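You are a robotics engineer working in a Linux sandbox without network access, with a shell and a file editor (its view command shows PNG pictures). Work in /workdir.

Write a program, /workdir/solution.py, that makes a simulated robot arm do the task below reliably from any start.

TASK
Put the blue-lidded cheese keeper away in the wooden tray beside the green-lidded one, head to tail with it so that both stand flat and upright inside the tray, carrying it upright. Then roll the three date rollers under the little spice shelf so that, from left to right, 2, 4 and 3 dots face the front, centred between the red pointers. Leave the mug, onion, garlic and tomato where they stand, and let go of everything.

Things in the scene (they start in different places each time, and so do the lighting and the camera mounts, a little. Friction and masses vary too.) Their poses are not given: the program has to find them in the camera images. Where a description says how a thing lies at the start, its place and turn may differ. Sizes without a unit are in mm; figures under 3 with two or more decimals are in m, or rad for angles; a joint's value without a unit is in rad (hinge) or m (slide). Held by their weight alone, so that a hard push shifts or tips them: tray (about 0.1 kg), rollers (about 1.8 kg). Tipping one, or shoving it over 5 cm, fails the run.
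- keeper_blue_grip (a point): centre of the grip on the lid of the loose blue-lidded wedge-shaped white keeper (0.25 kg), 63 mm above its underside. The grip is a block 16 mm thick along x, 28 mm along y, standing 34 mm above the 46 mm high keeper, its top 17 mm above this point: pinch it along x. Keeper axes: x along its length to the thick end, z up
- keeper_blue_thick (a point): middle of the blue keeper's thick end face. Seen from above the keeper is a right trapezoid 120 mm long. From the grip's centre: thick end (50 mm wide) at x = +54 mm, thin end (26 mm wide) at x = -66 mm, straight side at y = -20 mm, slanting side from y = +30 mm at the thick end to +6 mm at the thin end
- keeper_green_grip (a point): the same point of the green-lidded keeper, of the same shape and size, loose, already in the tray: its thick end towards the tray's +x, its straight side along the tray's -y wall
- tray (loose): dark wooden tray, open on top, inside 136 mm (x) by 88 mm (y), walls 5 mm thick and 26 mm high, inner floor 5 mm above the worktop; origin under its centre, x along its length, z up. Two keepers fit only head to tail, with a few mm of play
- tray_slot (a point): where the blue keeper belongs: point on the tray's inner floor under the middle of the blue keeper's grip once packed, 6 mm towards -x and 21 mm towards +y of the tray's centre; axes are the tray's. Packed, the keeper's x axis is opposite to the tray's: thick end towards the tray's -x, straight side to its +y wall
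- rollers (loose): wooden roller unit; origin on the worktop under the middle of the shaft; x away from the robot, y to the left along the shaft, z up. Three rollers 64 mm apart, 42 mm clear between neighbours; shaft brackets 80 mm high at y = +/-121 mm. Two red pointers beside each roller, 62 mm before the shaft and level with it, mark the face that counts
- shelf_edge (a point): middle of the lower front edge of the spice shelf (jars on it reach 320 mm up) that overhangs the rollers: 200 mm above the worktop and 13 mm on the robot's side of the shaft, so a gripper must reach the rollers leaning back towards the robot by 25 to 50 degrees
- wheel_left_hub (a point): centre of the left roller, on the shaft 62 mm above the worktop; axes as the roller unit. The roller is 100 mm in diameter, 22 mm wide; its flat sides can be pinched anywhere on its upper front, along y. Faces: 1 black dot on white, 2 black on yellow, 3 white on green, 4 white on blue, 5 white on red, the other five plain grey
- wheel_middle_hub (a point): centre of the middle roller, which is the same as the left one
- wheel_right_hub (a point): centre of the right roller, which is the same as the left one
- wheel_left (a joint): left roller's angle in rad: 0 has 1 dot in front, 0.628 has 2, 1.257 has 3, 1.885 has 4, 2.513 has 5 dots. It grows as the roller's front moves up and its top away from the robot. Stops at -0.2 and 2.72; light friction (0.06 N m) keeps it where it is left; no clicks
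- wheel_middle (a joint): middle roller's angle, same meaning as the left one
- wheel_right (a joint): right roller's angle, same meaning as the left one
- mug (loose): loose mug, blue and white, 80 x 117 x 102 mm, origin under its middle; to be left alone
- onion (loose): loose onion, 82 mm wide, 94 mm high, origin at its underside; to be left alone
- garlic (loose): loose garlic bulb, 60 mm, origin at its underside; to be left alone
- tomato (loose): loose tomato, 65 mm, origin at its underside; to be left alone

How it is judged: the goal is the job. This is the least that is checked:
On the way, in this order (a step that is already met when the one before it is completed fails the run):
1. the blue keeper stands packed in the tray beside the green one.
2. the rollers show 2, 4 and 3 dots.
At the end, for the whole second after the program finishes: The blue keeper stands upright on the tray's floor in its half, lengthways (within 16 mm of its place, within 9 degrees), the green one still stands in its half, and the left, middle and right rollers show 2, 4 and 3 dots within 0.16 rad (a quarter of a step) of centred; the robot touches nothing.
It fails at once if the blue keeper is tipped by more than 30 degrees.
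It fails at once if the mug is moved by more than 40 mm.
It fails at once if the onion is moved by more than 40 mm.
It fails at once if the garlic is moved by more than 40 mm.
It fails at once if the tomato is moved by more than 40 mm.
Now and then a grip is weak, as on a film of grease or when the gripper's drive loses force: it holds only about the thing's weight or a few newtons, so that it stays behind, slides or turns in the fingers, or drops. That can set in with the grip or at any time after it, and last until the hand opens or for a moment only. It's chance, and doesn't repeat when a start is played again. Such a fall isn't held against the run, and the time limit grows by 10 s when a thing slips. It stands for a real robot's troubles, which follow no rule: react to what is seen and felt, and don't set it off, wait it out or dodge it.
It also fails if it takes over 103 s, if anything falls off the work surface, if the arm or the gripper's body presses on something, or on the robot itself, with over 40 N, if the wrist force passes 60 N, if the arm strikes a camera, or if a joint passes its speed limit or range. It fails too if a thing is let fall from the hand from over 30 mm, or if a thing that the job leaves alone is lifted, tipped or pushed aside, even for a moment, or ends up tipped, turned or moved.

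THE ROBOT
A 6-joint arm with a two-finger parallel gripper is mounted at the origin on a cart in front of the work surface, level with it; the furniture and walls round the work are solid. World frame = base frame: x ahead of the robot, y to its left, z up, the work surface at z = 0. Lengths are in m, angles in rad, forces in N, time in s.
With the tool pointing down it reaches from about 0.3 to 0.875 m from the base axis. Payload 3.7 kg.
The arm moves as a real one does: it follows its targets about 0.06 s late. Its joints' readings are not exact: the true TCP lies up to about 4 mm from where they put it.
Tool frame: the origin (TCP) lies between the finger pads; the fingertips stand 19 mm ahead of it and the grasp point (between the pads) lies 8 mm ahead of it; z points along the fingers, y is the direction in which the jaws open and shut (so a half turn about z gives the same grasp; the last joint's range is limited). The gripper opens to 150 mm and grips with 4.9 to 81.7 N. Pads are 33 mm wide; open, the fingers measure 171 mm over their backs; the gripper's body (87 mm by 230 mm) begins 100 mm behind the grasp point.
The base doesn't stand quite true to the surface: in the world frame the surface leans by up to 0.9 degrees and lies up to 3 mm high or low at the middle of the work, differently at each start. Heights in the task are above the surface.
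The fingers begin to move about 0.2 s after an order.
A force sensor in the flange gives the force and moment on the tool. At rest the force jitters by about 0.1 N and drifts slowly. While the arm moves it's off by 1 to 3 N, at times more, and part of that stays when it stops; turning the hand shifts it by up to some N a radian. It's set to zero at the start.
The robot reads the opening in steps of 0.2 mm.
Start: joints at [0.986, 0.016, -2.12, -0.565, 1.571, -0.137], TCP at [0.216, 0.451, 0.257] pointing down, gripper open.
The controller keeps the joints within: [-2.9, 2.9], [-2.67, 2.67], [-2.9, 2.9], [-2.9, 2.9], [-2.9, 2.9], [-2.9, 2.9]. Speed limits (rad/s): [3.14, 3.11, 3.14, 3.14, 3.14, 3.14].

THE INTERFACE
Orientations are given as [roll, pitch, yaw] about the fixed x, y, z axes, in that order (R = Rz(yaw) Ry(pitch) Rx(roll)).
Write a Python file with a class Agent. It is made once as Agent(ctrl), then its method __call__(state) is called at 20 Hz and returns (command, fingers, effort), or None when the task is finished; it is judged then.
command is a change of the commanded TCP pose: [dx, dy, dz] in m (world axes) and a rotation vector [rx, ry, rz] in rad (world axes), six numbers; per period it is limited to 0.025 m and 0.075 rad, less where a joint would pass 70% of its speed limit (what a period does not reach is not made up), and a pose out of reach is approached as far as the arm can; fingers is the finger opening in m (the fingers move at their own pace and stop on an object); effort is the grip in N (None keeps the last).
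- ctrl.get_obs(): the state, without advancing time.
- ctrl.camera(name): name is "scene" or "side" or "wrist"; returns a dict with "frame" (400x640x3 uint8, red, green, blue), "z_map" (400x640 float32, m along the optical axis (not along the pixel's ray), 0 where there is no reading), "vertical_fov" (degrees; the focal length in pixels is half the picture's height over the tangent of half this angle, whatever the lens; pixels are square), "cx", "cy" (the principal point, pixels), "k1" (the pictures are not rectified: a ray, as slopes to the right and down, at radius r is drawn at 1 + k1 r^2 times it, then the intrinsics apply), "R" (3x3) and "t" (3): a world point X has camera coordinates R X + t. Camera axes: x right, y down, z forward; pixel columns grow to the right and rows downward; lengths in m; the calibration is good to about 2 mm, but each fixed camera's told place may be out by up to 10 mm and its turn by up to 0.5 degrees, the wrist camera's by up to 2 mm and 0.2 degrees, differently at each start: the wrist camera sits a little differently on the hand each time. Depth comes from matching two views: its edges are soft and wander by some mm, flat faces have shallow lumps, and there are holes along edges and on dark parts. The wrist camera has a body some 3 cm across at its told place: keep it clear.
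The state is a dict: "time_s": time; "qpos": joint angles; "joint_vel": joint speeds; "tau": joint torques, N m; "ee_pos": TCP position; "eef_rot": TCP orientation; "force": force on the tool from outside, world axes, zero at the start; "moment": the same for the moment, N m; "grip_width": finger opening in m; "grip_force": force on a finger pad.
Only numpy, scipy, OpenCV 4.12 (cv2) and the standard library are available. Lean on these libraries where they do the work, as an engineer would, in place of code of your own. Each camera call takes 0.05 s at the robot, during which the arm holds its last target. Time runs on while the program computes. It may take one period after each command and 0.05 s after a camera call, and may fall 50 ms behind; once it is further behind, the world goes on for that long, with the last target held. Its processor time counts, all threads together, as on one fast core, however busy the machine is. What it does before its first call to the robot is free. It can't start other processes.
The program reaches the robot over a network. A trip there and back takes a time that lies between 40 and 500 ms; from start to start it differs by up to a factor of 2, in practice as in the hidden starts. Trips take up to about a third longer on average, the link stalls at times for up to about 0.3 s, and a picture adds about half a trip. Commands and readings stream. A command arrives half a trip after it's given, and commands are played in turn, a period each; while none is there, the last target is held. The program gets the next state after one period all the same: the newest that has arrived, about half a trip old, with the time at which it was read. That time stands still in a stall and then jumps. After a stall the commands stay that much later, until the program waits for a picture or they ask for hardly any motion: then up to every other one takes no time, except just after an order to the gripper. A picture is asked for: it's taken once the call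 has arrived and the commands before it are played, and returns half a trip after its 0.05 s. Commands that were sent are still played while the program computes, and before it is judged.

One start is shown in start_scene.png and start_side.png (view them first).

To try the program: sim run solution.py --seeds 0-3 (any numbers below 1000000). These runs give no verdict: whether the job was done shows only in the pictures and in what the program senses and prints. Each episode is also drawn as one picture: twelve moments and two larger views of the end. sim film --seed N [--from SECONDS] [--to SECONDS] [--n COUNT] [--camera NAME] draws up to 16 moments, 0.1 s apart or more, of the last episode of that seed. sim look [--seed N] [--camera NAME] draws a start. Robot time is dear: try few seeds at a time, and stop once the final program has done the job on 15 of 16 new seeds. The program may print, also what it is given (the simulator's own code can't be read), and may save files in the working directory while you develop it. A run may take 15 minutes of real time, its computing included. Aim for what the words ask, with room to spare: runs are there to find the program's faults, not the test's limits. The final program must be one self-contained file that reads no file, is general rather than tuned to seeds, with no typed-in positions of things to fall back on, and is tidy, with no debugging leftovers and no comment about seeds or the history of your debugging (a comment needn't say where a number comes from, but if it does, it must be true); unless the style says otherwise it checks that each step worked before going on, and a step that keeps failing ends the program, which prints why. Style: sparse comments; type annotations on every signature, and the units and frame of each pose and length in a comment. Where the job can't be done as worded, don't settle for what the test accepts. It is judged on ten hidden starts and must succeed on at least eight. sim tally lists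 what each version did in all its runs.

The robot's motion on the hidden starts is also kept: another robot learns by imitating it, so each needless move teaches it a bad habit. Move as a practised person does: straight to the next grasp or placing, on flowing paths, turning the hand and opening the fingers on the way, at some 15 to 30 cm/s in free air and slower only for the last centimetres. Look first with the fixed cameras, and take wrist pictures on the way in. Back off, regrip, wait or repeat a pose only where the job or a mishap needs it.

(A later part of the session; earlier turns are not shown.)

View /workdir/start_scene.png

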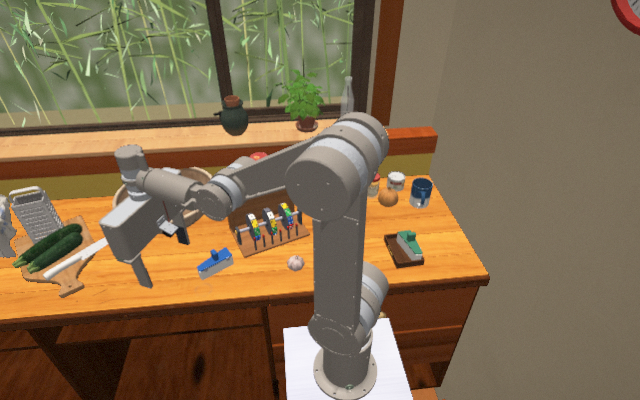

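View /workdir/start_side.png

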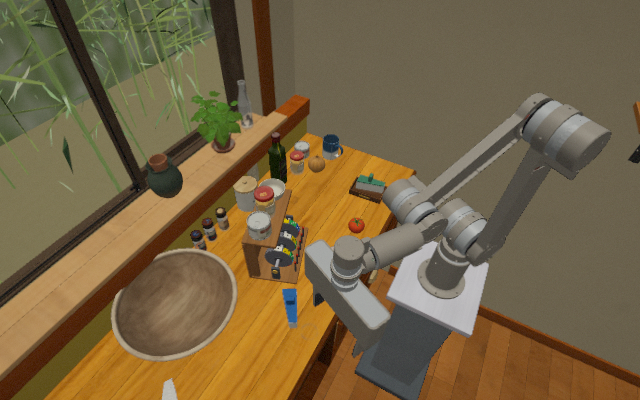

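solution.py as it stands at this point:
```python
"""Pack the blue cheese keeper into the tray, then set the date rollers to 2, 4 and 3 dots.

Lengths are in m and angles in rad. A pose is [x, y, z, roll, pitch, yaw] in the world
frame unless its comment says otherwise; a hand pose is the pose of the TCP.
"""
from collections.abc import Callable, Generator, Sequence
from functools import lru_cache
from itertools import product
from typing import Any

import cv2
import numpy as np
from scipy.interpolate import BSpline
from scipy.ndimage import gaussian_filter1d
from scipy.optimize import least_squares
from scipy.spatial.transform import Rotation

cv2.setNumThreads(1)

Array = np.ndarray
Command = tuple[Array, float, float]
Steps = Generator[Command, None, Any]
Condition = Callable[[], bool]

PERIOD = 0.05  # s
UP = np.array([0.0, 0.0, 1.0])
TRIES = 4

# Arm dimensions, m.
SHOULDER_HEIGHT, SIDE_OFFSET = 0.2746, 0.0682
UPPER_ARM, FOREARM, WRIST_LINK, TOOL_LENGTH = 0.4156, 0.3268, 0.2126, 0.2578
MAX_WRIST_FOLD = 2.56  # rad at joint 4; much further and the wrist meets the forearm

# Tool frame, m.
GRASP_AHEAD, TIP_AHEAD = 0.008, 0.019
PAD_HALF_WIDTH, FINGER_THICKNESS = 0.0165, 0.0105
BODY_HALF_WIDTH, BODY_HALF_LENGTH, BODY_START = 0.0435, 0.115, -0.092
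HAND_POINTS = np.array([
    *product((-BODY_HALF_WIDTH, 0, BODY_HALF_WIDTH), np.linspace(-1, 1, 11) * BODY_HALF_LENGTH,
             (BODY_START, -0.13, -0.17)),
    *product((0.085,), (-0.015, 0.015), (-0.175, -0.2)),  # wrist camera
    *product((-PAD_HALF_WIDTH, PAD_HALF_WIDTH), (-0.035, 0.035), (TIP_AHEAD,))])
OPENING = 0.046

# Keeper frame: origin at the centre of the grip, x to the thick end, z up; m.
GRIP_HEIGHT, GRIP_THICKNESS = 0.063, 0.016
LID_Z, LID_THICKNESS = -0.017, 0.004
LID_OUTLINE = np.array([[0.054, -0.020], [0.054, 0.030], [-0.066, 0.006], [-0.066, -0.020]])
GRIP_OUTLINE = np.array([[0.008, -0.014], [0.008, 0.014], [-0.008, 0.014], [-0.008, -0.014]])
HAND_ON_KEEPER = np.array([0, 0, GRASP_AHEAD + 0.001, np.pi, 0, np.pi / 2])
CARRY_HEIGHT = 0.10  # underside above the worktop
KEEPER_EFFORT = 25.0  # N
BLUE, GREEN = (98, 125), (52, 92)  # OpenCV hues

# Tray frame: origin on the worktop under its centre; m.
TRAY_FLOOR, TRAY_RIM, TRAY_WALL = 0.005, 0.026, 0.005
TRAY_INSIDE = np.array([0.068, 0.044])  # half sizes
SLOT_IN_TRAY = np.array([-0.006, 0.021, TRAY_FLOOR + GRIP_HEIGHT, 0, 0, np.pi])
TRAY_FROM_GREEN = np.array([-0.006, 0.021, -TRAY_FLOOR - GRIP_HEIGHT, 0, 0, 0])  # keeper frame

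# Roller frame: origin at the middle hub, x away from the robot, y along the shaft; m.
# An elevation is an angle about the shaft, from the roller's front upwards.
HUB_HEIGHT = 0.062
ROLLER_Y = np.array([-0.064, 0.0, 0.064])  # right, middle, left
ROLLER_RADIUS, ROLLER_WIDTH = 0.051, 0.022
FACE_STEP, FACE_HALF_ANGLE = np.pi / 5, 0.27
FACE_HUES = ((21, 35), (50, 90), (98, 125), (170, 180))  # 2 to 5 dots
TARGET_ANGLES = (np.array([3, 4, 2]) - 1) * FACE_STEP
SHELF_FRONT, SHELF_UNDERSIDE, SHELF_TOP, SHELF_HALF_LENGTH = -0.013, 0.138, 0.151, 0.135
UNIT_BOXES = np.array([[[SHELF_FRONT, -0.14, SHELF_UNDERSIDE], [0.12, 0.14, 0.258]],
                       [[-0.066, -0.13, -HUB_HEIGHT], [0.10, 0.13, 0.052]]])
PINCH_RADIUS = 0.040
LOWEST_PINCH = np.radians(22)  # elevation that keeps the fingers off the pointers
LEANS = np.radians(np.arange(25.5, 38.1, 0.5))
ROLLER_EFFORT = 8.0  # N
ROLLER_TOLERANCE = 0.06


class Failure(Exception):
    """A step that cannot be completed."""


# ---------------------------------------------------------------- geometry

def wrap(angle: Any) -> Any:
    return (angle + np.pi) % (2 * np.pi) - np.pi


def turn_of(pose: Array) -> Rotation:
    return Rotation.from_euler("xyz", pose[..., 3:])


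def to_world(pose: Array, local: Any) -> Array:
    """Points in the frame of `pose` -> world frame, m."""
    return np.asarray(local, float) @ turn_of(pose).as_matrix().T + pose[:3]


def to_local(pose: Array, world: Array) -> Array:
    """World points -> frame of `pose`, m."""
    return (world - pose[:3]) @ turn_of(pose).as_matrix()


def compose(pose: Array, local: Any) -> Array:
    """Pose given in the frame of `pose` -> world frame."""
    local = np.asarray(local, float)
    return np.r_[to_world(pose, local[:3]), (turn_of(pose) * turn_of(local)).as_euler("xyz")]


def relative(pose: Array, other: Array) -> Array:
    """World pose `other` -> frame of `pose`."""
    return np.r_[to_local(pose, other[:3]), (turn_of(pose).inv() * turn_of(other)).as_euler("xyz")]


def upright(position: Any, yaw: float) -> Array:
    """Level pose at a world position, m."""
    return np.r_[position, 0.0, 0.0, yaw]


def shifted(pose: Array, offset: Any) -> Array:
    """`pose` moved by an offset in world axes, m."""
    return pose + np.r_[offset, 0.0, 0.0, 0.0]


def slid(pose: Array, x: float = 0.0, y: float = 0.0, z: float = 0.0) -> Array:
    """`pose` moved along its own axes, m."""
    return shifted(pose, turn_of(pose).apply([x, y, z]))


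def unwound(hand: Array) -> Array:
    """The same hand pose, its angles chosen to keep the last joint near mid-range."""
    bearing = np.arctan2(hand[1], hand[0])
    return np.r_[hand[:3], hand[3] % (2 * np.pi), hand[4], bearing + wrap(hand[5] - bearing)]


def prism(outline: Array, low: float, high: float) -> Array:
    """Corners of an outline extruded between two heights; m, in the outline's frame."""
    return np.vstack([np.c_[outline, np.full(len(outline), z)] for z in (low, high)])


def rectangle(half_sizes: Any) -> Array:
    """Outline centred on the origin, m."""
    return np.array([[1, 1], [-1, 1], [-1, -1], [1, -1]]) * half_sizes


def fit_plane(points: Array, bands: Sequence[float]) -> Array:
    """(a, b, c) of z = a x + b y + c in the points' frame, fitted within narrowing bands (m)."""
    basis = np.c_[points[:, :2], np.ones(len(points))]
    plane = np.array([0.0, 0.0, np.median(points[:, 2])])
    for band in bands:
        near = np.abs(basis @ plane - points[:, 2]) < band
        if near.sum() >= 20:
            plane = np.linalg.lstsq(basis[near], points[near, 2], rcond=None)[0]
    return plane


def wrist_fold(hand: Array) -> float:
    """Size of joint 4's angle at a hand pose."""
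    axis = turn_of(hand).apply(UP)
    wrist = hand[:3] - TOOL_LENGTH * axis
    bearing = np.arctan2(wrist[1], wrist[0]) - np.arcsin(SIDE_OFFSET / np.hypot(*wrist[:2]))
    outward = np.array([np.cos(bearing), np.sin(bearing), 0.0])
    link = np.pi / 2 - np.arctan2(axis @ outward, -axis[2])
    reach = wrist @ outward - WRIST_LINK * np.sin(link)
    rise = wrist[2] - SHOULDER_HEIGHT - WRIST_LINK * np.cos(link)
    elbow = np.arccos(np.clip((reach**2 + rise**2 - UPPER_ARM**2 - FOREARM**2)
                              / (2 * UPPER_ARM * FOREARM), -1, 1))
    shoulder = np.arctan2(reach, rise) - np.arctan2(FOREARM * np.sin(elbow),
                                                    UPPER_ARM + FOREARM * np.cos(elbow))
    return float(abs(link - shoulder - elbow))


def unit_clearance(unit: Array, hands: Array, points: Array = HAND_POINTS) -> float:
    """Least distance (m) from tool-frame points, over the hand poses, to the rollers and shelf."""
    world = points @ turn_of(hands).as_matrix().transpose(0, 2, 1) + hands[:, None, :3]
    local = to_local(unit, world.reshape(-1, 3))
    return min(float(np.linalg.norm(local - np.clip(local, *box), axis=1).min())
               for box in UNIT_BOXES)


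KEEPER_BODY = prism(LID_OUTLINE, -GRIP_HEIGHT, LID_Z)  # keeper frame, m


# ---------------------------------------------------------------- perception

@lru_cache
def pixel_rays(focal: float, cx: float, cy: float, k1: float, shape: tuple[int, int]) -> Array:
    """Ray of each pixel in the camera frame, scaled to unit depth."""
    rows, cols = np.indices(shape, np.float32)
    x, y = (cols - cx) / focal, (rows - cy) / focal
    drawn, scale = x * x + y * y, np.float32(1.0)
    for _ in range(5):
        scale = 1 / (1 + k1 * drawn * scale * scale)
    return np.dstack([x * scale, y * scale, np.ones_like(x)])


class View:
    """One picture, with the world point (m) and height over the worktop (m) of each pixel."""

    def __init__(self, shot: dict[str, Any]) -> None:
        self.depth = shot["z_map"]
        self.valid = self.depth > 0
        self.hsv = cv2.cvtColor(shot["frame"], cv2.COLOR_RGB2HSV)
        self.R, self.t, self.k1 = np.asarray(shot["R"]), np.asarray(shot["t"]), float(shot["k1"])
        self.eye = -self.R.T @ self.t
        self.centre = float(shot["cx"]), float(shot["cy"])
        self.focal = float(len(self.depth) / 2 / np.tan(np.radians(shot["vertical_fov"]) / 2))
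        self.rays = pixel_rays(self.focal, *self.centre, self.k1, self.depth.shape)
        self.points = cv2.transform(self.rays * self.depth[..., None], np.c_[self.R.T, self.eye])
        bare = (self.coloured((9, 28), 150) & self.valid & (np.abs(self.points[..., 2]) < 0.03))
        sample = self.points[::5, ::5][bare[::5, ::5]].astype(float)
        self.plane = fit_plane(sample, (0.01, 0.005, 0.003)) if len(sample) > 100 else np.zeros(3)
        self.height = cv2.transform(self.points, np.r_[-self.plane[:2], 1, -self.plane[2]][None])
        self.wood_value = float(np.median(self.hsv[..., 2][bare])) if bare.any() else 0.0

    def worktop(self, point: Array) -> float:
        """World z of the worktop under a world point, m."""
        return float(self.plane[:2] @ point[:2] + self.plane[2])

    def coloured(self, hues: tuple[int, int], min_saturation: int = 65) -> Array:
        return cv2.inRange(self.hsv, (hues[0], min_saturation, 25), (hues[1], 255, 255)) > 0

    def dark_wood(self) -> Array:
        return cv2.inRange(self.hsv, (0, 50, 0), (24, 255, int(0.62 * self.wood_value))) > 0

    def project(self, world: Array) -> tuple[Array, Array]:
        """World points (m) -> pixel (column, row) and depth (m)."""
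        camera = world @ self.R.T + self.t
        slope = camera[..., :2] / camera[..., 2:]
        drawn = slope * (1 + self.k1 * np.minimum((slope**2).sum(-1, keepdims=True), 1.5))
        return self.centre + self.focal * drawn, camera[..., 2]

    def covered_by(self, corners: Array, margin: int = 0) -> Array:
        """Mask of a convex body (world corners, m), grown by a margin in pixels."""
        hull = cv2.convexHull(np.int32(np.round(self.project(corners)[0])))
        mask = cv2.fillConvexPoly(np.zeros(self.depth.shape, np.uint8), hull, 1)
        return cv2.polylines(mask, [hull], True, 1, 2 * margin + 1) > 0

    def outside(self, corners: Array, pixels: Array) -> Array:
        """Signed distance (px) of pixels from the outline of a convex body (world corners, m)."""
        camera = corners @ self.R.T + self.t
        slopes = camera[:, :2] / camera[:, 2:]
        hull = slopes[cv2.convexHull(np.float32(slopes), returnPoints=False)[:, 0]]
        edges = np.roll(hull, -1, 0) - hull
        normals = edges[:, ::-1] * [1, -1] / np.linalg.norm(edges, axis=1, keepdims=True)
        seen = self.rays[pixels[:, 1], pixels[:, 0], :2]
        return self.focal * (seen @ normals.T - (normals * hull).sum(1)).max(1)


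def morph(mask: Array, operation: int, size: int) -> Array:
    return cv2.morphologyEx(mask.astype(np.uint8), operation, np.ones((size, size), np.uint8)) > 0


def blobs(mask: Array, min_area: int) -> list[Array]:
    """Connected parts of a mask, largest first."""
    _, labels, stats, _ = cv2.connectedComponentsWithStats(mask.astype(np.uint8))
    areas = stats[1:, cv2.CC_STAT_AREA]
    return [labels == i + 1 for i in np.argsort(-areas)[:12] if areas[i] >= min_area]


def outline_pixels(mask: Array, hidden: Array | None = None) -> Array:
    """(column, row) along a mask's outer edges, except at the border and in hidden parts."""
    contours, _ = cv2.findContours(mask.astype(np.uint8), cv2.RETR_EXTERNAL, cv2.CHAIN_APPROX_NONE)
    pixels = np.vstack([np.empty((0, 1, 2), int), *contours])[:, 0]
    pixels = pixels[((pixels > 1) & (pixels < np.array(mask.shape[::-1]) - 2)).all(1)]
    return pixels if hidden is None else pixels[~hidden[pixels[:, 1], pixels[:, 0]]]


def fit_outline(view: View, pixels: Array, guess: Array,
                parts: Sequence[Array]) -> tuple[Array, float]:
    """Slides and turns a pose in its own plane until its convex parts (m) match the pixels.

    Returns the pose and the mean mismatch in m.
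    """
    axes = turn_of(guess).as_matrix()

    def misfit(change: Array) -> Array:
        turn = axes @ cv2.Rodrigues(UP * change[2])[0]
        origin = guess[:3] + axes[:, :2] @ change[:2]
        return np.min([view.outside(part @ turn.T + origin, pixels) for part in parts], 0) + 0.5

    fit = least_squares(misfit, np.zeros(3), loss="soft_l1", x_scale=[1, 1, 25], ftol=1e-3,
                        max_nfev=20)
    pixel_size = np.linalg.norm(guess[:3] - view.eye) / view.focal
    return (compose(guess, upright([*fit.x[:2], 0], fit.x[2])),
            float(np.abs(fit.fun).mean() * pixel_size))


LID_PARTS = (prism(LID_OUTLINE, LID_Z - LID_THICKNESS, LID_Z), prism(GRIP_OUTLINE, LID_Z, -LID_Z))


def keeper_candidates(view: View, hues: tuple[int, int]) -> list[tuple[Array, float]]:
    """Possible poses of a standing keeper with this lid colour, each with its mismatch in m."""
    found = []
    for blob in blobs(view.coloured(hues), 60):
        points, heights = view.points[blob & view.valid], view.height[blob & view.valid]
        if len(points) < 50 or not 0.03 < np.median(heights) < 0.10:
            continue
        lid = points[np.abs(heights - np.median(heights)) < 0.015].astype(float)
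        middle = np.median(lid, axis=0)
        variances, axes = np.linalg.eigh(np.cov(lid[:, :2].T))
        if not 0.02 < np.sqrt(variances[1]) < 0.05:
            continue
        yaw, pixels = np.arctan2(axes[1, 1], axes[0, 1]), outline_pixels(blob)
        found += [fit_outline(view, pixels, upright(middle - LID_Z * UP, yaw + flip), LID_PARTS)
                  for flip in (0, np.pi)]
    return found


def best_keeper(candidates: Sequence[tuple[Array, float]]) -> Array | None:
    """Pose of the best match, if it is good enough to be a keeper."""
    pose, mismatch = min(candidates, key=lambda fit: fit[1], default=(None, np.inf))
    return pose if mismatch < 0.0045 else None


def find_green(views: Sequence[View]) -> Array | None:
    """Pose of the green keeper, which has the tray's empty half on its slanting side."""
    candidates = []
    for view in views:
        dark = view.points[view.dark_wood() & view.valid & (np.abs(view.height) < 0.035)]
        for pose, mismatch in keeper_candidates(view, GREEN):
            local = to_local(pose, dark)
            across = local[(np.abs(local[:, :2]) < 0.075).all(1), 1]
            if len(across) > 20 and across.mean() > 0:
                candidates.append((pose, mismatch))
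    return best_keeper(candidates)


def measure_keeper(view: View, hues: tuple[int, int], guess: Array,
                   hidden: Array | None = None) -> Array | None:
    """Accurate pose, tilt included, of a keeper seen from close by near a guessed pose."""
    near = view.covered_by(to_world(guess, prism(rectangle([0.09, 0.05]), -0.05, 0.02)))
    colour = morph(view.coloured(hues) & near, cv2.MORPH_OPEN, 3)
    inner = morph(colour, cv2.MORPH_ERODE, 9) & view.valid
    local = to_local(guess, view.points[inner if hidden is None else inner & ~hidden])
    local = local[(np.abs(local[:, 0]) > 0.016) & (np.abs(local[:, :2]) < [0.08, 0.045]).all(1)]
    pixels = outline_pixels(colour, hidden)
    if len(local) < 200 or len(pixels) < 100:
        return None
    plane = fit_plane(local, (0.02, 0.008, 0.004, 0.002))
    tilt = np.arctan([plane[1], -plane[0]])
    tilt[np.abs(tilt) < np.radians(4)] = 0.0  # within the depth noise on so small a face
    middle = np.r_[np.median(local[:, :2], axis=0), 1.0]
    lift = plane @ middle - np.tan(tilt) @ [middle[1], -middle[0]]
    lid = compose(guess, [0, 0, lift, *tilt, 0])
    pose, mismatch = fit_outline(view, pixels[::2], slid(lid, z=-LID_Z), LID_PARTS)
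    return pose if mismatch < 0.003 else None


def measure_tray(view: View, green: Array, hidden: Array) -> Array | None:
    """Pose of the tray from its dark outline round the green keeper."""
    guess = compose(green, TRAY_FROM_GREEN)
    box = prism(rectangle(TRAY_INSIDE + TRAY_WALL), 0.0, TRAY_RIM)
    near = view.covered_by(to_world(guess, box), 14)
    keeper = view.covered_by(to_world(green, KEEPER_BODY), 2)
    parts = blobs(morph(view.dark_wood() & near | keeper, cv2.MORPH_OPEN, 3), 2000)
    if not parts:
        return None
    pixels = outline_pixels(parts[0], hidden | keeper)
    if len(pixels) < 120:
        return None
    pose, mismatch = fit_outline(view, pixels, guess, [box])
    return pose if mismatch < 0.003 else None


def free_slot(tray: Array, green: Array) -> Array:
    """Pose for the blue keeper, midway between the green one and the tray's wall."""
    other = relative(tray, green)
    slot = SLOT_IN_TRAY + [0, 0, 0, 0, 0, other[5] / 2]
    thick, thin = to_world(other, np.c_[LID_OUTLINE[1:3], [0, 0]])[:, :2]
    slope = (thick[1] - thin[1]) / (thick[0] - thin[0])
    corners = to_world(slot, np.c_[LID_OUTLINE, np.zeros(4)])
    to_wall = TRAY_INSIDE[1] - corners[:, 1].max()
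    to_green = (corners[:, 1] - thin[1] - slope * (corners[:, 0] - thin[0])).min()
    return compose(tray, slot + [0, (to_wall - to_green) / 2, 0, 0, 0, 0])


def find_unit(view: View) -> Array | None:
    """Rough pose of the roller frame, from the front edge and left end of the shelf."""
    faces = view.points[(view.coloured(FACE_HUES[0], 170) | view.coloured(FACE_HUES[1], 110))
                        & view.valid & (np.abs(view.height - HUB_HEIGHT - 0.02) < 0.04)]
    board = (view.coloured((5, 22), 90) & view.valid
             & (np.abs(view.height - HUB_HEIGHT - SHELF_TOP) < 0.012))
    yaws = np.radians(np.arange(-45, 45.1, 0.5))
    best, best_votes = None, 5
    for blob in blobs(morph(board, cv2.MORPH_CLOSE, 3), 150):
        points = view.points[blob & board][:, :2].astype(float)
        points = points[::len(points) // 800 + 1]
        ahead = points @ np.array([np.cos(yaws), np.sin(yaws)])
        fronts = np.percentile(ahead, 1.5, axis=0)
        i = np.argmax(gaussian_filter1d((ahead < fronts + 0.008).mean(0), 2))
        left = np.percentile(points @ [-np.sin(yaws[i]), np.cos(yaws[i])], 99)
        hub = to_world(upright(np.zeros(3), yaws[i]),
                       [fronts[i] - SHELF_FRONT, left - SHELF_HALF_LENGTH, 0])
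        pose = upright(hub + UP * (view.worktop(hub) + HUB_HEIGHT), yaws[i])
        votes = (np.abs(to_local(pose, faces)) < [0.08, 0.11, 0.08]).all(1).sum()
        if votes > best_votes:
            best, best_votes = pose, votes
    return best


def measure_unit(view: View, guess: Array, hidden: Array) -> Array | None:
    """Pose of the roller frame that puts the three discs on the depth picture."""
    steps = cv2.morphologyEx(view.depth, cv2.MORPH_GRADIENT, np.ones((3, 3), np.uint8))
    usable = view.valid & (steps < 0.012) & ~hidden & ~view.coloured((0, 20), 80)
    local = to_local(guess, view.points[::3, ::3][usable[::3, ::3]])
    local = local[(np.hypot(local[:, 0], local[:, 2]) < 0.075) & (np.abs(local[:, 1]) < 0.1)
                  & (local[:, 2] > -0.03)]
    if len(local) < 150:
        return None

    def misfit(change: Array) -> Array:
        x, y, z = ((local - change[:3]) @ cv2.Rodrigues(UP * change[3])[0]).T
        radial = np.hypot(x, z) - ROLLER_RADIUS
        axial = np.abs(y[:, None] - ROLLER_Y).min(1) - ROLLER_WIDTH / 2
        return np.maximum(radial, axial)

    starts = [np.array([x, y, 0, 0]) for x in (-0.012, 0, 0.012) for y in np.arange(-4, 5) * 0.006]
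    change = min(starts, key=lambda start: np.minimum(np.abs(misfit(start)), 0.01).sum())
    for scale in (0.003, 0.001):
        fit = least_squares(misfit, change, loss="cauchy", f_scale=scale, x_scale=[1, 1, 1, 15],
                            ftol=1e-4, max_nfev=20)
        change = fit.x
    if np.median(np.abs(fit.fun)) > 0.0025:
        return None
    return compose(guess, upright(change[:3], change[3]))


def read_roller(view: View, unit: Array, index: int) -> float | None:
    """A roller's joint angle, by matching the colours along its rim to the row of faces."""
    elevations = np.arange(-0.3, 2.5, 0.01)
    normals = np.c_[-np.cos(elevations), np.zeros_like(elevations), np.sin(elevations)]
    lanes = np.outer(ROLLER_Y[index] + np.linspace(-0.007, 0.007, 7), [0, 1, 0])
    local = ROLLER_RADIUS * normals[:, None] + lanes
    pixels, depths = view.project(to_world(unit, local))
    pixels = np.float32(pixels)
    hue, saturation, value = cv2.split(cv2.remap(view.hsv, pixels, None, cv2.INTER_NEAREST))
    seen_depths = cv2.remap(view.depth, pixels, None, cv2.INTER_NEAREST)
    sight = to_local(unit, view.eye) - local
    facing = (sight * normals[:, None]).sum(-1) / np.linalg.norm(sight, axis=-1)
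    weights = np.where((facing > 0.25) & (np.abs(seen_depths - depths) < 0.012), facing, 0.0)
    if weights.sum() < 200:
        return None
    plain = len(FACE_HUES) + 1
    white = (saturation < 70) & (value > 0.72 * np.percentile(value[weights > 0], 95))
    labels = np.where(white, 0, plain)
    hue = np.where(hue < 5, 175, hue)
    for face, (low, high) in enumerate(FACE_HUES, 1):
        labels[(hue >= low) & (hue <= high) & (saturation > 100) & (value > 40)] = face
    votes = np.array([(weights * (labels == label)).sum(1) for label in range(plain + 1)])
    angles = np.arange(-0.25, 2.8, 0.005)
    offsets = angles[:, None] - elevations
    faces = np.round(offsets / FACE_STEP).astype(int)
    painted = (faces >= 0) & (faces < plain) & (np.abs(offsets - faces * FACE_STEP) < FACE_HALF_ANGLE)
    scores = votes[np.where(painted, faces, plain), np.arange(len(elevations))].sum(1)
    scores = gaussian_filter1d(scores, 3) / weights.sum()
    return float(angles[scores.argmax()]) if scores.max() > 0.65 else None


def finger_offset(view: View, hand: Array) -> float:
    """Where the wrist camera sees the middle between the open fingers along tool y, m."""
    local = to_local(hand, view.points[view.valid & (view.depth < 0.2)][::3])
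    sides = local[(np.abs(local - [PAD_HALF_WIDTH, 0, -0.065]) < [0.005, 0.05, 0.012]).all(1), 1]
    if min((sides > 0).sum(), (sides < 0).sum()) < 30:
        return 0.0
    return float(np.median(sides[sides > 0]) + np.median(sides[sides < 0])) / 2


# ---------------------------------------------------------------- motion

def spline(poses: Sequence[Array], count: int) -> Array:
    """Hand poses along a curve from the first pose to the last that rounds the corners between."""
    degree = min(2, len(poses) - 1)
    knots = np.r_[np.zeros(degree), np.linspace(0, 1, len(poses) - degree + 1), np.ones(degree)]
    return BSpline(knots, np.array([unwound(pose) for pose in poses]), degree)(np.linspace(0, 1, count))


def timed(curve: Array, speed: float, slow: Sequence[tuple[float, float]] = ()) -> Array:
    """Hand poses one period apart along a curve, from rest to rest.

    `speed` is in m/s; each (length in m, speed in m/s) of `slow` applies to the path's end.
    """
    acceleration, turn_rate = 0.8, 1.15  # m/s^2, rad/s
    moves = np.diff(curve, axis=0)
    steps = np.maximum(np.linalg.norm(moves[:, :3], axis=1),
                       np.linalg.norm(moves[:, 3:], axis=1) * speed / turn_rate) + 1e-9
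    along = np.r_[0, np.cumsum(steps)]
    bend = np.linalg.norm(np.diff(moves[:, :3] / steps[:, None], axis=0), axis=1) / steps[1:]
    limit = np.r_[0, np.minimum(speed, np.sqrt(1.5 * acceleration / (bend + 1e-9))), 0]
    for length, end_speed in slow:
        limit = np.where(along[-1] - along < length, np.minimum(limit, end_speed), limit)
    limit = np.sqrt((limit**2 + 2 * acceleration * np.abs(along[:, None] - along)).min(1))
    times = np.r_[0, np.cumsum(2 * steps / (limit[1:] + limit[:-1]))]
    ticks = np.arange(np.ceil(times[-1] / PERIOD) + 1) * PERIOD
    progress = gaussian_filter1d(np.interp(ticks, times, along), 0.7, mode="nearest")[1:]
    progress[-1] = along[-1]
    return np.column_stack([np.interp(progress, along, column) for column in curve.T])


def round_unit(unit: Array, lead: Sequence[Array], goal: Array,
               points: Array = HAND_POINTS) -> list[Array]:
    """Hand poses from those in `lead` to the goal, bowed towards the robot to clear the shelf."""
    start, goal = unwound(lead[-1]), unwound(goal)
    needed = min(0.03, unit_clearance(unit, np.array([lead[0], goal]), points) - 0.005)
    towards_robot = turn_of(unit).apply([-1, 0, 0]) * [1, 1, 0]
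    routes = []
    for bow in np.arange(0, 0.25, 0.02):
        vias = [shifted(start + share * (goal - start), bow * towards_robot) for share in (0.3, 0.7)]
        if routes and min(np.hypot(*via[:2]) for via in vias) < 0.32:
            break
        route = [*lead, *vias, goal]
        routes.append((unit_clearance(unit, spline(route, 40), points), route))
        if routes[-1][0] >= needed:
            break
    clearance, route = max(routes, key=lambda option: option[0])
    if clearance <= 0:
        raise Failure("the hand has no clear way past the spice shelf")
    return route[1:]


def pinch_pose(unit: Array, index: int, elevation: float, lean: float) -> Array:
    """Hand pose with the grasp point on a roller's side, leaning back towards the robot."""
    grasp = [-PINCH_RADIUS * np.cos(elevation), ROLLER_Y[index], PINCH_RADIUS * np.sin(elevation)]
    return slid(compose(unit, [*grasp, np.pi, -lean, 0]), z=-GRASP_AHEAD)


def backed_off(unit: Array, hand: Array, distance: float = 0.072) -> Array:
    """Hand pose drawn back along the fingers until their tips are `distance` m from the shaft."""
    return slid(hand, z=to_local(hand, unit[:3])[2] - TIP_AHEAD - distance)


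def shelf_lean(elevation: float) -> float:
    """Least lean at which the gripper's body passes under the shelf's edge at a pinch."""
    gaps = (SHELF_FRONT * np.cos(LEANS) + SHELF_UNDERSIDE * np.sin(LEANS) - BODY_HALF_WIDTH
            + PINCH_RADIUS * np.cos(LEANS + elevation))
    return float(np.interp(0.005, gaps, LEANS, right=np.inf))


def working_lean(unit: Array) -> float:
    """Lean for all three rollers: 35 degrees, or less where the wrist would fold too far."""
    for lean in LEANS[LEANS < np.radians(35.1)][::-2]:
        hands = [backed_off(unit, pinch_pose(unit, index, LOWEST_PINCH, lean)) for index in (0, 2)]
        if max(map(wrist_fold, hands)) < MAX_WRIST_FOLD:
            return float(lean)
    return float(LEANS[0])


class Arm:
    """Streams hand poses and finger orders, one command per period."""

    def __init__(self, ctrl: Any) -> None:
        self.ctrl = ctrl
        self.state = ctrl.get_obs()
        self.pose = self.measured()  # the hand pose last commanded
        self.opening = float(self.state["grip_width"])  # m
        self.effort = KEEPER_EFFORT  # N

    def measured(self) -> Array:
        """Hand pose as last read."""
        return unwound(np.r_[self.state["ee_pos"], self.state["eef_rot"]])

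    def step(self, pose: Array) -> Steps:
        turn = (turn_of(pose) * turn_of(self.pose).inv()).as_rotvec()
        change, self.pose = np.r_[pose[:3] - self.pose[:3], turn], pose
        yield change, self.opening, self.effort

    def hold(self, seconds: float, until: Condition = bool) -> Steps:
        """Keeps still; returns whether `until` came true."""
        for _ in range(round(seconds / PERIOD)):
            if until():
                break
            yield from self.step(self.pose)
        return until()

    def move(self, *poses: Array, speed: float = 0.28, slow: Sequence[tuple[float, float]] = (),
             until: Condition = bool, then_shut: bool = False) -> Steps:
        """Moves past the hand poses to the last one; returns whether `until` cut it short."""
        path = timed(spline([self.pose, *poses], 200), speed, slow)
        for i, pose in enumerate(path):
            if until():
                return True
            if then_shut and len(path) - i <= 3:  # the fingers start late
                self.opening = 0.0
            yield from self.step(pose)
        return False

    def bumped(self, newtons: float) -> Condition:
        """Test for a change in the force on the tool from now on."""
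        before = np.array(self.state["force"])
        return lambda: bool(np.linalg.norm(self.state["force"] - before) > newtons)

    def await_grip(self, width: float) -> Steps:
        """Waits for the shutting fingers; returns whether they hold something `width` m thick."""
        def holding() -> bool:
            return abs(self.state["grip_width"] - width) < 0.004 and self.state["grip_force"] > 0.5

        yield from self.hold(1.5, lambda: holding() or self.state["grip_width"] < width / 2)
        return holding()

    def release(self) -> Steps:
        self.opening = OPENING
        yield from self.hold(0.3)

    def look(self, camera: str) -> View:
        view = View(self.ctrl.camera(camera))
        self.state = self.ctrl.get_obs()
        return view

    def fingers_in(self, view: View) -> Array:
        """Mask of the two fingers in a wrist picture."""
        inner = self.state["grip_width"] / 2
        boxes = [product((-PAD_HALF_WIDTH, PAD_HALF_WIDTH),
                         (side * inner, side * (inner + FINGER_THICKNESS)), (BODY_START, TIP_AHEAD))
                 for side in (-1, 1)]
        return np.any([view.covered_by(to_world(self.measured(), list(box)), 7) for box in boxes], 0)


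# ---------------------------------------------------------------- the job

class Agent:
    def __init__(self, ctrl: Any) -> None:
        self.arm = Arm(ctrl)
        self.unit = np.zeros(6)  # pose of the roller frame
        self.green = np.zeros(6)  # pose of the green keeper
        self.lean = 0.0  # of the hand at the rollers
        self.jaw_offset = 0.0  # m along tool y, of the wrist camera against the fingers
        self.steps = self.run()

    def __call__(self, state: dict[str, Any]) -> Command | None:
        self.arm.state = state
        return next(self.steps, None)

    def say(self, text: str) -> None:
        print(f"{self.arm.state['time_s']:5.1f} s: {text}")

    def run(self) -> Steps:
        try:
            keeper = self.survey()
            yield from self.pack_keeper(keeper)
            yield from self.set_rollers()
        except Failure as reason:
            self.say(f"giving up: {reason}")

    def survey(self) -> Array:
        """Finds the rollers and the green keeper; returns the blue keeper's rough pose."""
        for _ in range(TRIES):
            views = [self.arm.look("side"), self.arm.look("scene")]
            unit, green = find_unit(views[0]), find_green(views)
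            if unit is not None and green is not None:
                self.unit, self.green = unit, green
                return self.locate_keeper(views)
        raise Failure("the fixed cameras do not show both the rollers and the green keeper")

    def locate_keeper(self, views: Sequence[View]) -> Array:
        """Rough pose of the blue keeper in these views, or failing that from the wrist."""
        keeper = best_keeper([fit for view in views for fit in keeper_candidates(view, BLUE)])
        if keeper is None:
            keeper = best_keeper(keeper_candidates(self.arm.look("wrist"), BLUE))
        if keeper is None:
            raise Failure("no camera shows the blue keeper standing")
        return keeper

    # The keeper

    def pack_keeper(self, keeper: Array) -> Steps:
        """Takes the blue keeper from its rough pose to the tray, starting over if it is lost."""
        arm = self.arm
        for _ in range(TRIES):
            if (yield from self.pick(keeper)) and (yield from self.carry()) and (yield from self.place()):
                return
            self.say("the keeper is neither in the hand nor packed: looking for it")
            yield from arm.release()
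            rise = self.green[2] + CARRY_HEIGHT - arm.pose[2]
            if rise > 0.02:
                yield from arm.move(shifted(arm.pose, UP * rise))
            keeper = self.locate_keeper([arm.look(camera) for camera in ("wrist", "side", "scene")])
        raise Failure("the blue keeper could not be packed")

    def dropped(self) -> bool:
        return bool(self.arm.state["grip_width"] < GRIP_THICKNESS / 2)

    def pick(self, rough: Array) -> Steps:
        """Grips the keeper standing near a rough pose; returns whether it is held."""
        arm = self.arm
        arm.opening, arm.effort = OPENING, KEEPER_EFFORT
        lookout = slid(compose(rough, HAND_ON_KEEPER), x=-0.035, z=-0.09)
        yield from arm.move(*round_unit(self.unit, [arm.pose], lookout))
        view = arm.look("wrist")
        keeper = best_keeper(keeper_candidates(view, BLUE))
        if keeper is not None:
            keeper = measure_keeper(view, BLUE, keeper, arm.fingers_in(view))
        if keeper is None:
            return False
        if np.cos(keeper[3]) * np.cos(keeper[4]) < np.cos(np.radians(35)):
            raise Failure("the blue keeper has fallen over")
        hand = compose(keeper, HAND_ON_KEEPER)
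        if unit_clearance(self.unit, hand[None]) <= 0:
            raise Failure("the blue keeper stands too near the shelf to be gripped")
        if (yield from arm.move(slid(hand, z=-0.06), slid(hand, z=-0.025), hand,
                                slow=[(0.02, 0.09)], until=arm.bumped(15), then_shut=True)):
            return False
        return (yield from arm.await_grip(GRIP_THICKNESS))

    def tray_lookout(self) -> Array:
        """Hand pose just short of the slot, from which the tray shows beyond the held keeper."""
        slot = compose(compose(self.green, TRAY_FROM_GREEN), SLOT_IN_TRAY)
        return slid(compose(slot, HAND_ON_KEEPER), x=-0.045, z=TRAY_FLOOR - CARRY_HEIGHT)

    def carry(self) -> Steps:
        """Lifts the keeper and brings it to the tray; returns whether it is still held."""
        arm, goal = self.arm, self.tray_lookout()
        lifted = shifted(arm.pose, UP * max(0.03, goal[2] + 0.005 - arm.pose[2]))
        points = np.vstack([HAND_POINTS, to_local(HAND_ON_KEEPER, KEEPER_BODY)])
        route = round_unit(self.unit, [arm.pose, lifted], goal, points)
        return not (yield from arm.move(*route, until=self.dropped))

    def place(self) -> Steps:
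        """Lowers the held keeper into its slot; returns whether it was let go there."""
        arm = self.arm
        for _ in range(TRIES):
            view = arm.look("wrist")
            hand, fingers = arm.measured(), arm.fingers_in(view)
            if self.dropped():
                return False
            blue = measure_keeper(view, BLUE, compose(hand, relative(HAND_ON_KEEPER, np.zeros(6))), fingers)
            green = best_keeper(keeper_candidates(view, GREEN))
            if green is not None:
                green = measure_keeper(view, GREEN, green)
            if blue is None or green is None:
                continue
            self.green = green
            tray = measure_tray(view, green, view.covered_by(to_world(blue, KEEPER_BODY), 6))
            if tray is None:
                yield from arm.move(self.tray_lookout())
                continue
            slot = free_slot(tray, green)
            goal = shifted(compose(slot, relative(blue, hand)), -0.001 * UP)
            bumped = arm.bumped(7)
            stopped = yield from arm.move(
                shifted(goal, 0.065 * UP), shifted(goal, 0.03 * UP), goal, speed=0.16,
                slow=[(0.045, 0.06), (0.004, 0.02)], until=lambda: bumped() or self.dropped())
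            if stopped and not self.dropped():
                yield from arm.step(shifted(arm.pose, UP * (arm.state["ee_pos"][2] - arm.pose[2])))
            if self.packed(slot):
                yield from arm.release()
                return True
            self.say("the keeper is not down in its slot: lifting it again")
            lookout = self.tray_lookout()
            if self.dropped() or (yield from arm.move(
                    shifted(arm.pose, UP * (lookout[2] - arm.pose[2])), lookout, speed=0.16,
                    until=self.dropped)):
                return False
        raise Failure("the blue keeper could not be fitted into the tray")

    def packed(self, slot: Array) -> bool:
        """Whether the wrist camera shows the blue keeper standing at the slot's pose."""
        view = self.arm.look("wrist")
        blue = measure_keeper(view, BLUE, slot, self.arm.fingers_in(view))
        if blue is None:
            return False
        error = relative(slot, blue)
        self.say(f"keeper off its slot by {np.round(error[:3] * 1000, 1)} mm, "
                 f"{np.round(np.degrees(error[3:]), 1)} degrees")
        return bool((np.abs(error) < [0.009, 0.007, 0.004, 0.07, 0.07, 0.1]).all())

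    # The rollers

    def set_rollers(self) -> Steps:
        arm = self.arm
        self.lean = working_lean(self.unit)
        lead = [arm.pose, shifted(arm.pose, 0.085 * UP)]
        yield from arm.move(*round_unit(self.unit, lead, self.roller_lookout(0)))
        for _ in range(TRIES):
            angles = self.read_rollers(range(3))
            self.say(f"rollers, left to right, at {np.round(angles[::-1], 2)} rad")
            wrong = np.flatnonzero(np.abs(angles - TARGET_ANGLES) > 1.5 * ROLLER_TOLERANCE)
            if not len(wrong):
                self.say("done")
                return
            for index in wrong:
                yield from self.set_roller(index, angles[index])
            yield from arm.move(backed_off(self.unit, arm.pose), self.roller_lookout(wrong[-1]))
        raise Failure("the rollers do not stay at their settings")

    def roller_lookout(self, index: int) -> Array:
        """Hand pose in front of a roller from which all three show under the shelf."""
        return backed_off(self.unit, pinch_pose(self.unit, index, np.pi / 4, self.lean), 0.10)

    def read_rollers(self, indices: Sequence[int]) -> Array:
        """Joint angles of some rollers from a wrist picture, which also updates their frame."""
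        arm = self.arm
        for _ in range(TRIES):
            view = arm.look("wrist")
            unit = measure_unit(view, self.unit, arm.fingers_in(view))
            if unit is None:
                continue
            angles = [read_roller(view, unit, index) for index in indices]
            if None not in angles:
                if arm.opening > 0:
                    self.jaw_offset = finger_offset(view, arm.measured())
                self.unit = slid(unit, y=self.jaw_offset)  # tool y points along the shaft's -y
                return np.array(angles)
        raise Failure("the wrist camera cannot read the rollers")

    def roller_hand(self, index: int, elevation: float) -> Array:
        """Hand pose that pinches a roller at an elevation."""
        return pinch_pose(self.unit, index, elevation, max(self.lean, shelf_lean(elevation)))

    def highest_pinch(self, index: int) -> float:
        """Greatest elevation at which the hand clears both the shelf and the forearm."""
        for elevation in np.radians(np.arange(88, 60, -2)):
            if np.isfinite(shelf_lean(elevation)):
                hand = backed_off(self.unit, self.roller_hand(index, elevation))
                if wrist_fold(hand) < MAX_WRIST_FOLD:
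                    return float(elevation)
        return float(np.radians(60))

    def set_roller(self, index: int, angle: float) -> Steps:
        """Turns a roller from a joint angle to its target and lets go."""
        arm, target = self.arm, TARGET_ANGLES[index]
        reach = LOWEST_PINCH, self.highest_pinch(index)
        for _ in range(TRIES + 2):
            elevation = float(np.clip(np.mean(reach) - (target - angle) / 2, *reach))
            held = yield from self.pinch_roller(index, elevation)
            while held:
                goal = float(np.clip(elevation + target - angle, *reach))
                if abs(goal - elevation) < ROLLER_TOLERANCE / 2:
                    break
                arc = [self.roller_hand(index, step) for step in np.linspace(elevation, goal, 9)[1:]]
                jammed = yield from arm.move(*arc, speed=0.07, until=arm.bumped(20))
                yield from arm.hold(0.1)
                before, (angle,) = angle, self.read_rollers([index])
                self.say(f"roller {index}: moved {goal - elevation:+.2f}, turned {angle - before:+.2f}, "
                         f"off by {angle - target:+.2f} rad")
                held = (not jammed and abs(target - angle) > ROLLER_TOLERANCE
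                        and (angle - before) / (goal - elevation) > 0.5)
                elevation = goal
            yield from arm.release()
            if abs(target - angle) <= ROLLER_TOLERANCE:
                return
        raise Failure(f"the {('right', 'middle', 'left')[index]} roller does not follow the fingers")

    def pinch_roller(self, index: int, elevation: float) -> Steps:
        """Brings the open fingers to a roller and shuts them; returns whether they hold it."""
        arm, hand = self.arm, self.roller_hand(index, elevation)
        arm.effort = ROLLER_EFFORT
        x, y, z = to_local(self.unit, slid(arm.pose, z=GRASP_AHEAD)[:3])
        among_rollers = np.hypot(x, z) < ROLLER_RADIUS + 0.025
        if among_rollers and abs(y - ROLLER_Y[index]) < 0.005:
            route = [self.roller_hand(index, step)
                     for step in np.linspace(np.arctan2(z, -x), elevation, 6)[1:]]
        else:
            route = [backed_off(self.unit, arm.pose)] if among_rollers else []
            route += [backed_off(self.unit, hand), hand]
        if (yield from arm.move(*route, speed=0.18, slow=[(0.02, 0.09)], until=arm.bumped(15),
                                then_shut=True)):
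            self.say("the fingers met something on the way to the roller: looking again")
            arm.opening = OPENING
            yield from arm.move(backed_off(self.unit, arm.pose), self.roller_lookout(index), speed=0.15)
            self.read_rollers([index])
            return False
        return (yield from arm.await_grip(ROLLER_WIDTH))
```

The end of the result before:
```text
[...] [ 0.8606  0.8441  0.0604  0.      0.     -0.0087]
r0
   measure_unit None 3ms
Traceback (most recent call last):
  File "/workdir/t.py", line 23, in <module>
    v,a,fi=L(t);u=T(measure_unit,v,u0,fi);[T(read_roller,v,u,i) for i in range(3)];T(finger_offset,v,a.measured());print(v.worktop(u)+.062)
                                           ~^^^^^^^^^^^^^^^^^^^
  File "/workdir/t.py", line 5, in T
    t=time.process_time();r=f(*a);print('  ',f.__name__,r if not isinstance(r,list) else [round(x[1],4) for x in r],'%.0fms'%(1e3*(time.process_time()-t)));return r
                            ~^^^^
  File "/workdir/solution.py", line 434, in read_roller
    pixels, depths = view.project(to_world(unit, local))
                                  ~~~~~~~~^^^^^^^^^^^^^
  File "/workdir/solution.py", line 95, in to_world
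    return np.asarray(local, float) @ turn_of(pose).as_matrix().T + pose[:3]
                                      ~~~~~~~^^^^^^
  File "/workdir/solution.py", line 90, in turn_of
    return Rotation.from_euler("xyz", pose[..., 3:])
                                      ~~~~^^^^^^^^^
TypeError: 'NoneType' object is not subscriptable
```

```bash
cd /workdir; python3 - <<'E'
s=open('solution.py').read()
s=s.replace("""        left = np.percentile(points @ [-np.sin(yaws[i]), np.cos(yaws[i])], 99)
""","""        right, left = np.percentile(points @ [-np.sin(yaws[i]), np.cos(yaws[i])], [1, 99])
        if not 1.0 < (left - right) / SHELF_HALF_LENGTH < 2.4:
            continue
""")
s=s.replace("""        if len(points) < 50 or not 0.03 < np.median(heights) < 0.10:
            continue
        lid = points[np.abs(heights - np.median(heights)) < 0.015].astype(float)
""","""        if len(points) < 50 or not 0.03 < np.median(heights) < 0.10:
            continue
        lid = points[np.abs(heights - np.median(heights)) < 0.015].astype(float)
        if len(lid) < 25:
            continue
""")
open('solution.py','w').write(s)
E
OMP_NUM_THREADS=1 python3 t.py | grep -v keeper_cand
```

```text
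d/cap_1799214565104635273.pkl
   find_green [ 0.548  -0.3097  0.0671  0.      0.     -0.1865] 80ms
   find_unit [ 0.558   0.036   0.0667  0.      0.     -0.0785] 16ms
   working_lean 0.5061454830783556 3ms
d/cap_1799214565149106418.pkl
   find_green [ 0.4745 -0.3728  0.0583  0.      0.      0.0926] 86ms
   find_unit [ 0.634  -0.0027  0.0608  0.      0.     -0.1222] 17ms
   working_lean 0.6108652381980153 1ms
d/cap_1799214565278034160.pkl
   find_green [ 0.5667 -0.2997  0.0637  0.      0.     -0.0164] 76ms
   find_unit [ 0.6019  0.0449  0.058   0.      0.     -0.1047] 13ms
   working_lean 0.5585053606381855 2ms
d/cap_1799214565391112244.pkl
   find_green [ 0.5446 -0.2981  0.0537  0.      0.      0.0995] 41ms
   find_unit [ 0.5471  0.1385  0.0543  0.      0.     -0.1047] 18ms
   working_lean 0.4886921905584123 6ms
d/cap_1799214573688789402.pkl
   find_green [ 0.4187 -0.2241  0.0652  0.      0.     -0.2171] 68ms
   find_unit [ 0.6227  0.0281  0.0603  0.      0.     -0.3054] 16ms
   working_lean 0.6108652381980153 0ms
d/cap_1799214573706094910.pkl
   find_green [ 0.5485 -0.2982  0.0613  0.      0.     -0.0294] 55ms
   find_unit [0.5896 0.0631 0.0561 0.     0.     0.0087] 12ms
   working_lean 0.5585053606381855 2ms
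d/ex_4517.pkl
k
[ 0.3865  0.3655  0.0704  0.      0.     -1.151 ] 0.07001837590903746
   measure_keeper [ 0.3864  0.3655  0.0702  0.      0.     -1.1508] 10ms
   finger_offset 0.001072734308469497 4ms
t0
   measure_keeper [ 0.5212 -0.2019  0.1512  0.0006  0.0002 -3.0263] 12ms
[-0.0002  0.0006  0.0087  3.1416  0.      1.5682]
   measure_keeper [ 0.5475 -0.3057  0.0702  0.      0.      0.1073] 10ms
0.06958986262993885
   measure_tray [ 0.539  -0.2858  0.0022  0.      0.      0.1096] 8ms
[ 0.0063 -0.0207  0.068   0.      0.     -0.0023]
[-0.006   0.0196  0.068   0.      0.      3.1404]
t1
   measure_keeper [ 0.5213 -0.2026  0.1509  0.0007 -0.0001 -3.0285] 12ms
[-0.0002  0.0006  0.0087  3.1416  0.      1.5692]
   measure_keeper [ 0.5475 -0.3057  0.0702  0.      0.      0.1087] 9ms
0.06958536353016237
   measure_tray [ 0.539  -0.2859  0.0022  0.      0.      0.1085] 7ms
[ 0.0063 -0.0207  0.068   0.      0.      0.0003]
[-0.006   0.0196  0.068   0.      0.     -3.1415]
t3
   measure_keeper [ 0.5326 -0.2671  0.0703  0.      0.     -3.0316] 11ms
[-0.0017  0.0003  0.0001  0.      0.      0.0013]
[ 0.5474  0.1382  0.0543  0.      0.     -0.096 ]
r0
   measure_unit [ 0.5489  0.1392  0.0674  0.      0.     -0.1139] 26ms
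   read_roller 2.030000000000002 7ms
   read_roller 1.3300000000000014 5ms
   read_roller 1.2400000000000013 4ms
   finger_offset 0.0012562855644672188 6ms
0.06690283440818687
r1
   measure_unit [ 0.5491  0.1389  0.067   0.      0.     -0.1118] 26ms
   read_roller 2.0200000000000022 5ms
   read_roller 1.3200000000000014 5ms
   read_roller 1.2400000000000013 4ms
   finger_offset 0.000803835771924534 6ms
0.06650296459957589
r2
   measure_unit [ 0.5491  0.1387  0.0667  0.      0.     -0.1092] 33ms
   read_roller 2.0200000000000022 4ms
   read_roller 1.3200000000000014 5ms
   read_roller 1.2450000000000014 4ms
   finger_offset 0.000988384362274138 5ms
0.06616246155429284
d/ex_4939.pkl
k
[ 0.5371  0.2248  0.0669  0.      0.     -1.5314] 0.06660015400182688
   measure_keeper [ 0.537   0.2249  0.0667  0.      0.     -1.5318] 11ms
   finger_offset 0.000826223941912705 5ms
t0
   measure_keeper [ 0.4524 -0.2757  0.1561  0.0008  0.0003 -3.0348] 10ms
[0.0001 0.0008 0.0089 3.1416 0.     1.57  ]
   measure_keeper [ 0.4586 -0.3898  0.0654  0.      0.      0.0868] 14ms
0.06494776714584165
   measure_tray [ 0.4522 -0.3694 -0.0026  0.      0.      0.0887] 13ms
[ 0.0046 -0.0209  0.068   0.      0.     -0.0018]
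[-0.006   0.0197  0.068   0.      0.      3.1407]
t1
   measure_keeper [ 0.4524 -0.2766  0.1555  0.0006 -0.0002 -3.0378] 14ms
[0.0001 0.0005 0.009  3.1416 0.     1.5718]
   measure_keeper [ 0.4587 -0.3898  0.0654  0.      0.      0.0876] 12ms
0.0649748984672361
   measure_tray [ 0.4523 -0.3694 -0.0026  0.      0.      0.09  ] 10ms
[ 0.0046 -0.0209  0.068   0.      0.     -0.0024]
[-0.006   0.0197  0.068   0.      0.      3.1404]
t3
   measure_keeper [ 0.4442 -0.3514  0.0655  0.      0.     -3.0552] 21ms
[ 0.0005  0.0011  0.0001  0.      0.     -0.0025]
[ 0.6335 -0.0027  0.0609  0.      0.     -0.1222]
r0
   measure_unit [ 0.6218 -0.0118  0.063   0.      0.     -0.1154] 29ms
   read_roller 1.945000000000002 6ms
   read_roller 1.3150000000000013 4ms
   read_roller 1.6100000000000017 4ms
   finger_offset 0.0009079335018942029 5ms
0.06310208149298902
r1
   measure_unit [ 0.6221 -0.0116  0.0629  0.      0.     -0.1203] 24ms
   read_roller 1.9400000000000022 5ms
   read_roller 1.3000000000000014 5ms
   read_roller 1.5900000000000016 5ms
   finger_offset 0.0006528350834551309 8ms
0.06281436096611016
r2
   measure_unit [ 0.6218 -0.0112  0.0628  0.      0.     -0.1237] 28ms
   read_roller 1.945000000000002 6ms
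   read_roller 1.3000000000000014 5ms
   read_roller 1.5950000000000015 5ms
   finger_offset 0.0004892059296128601 6ms
0.06261241629068447
```

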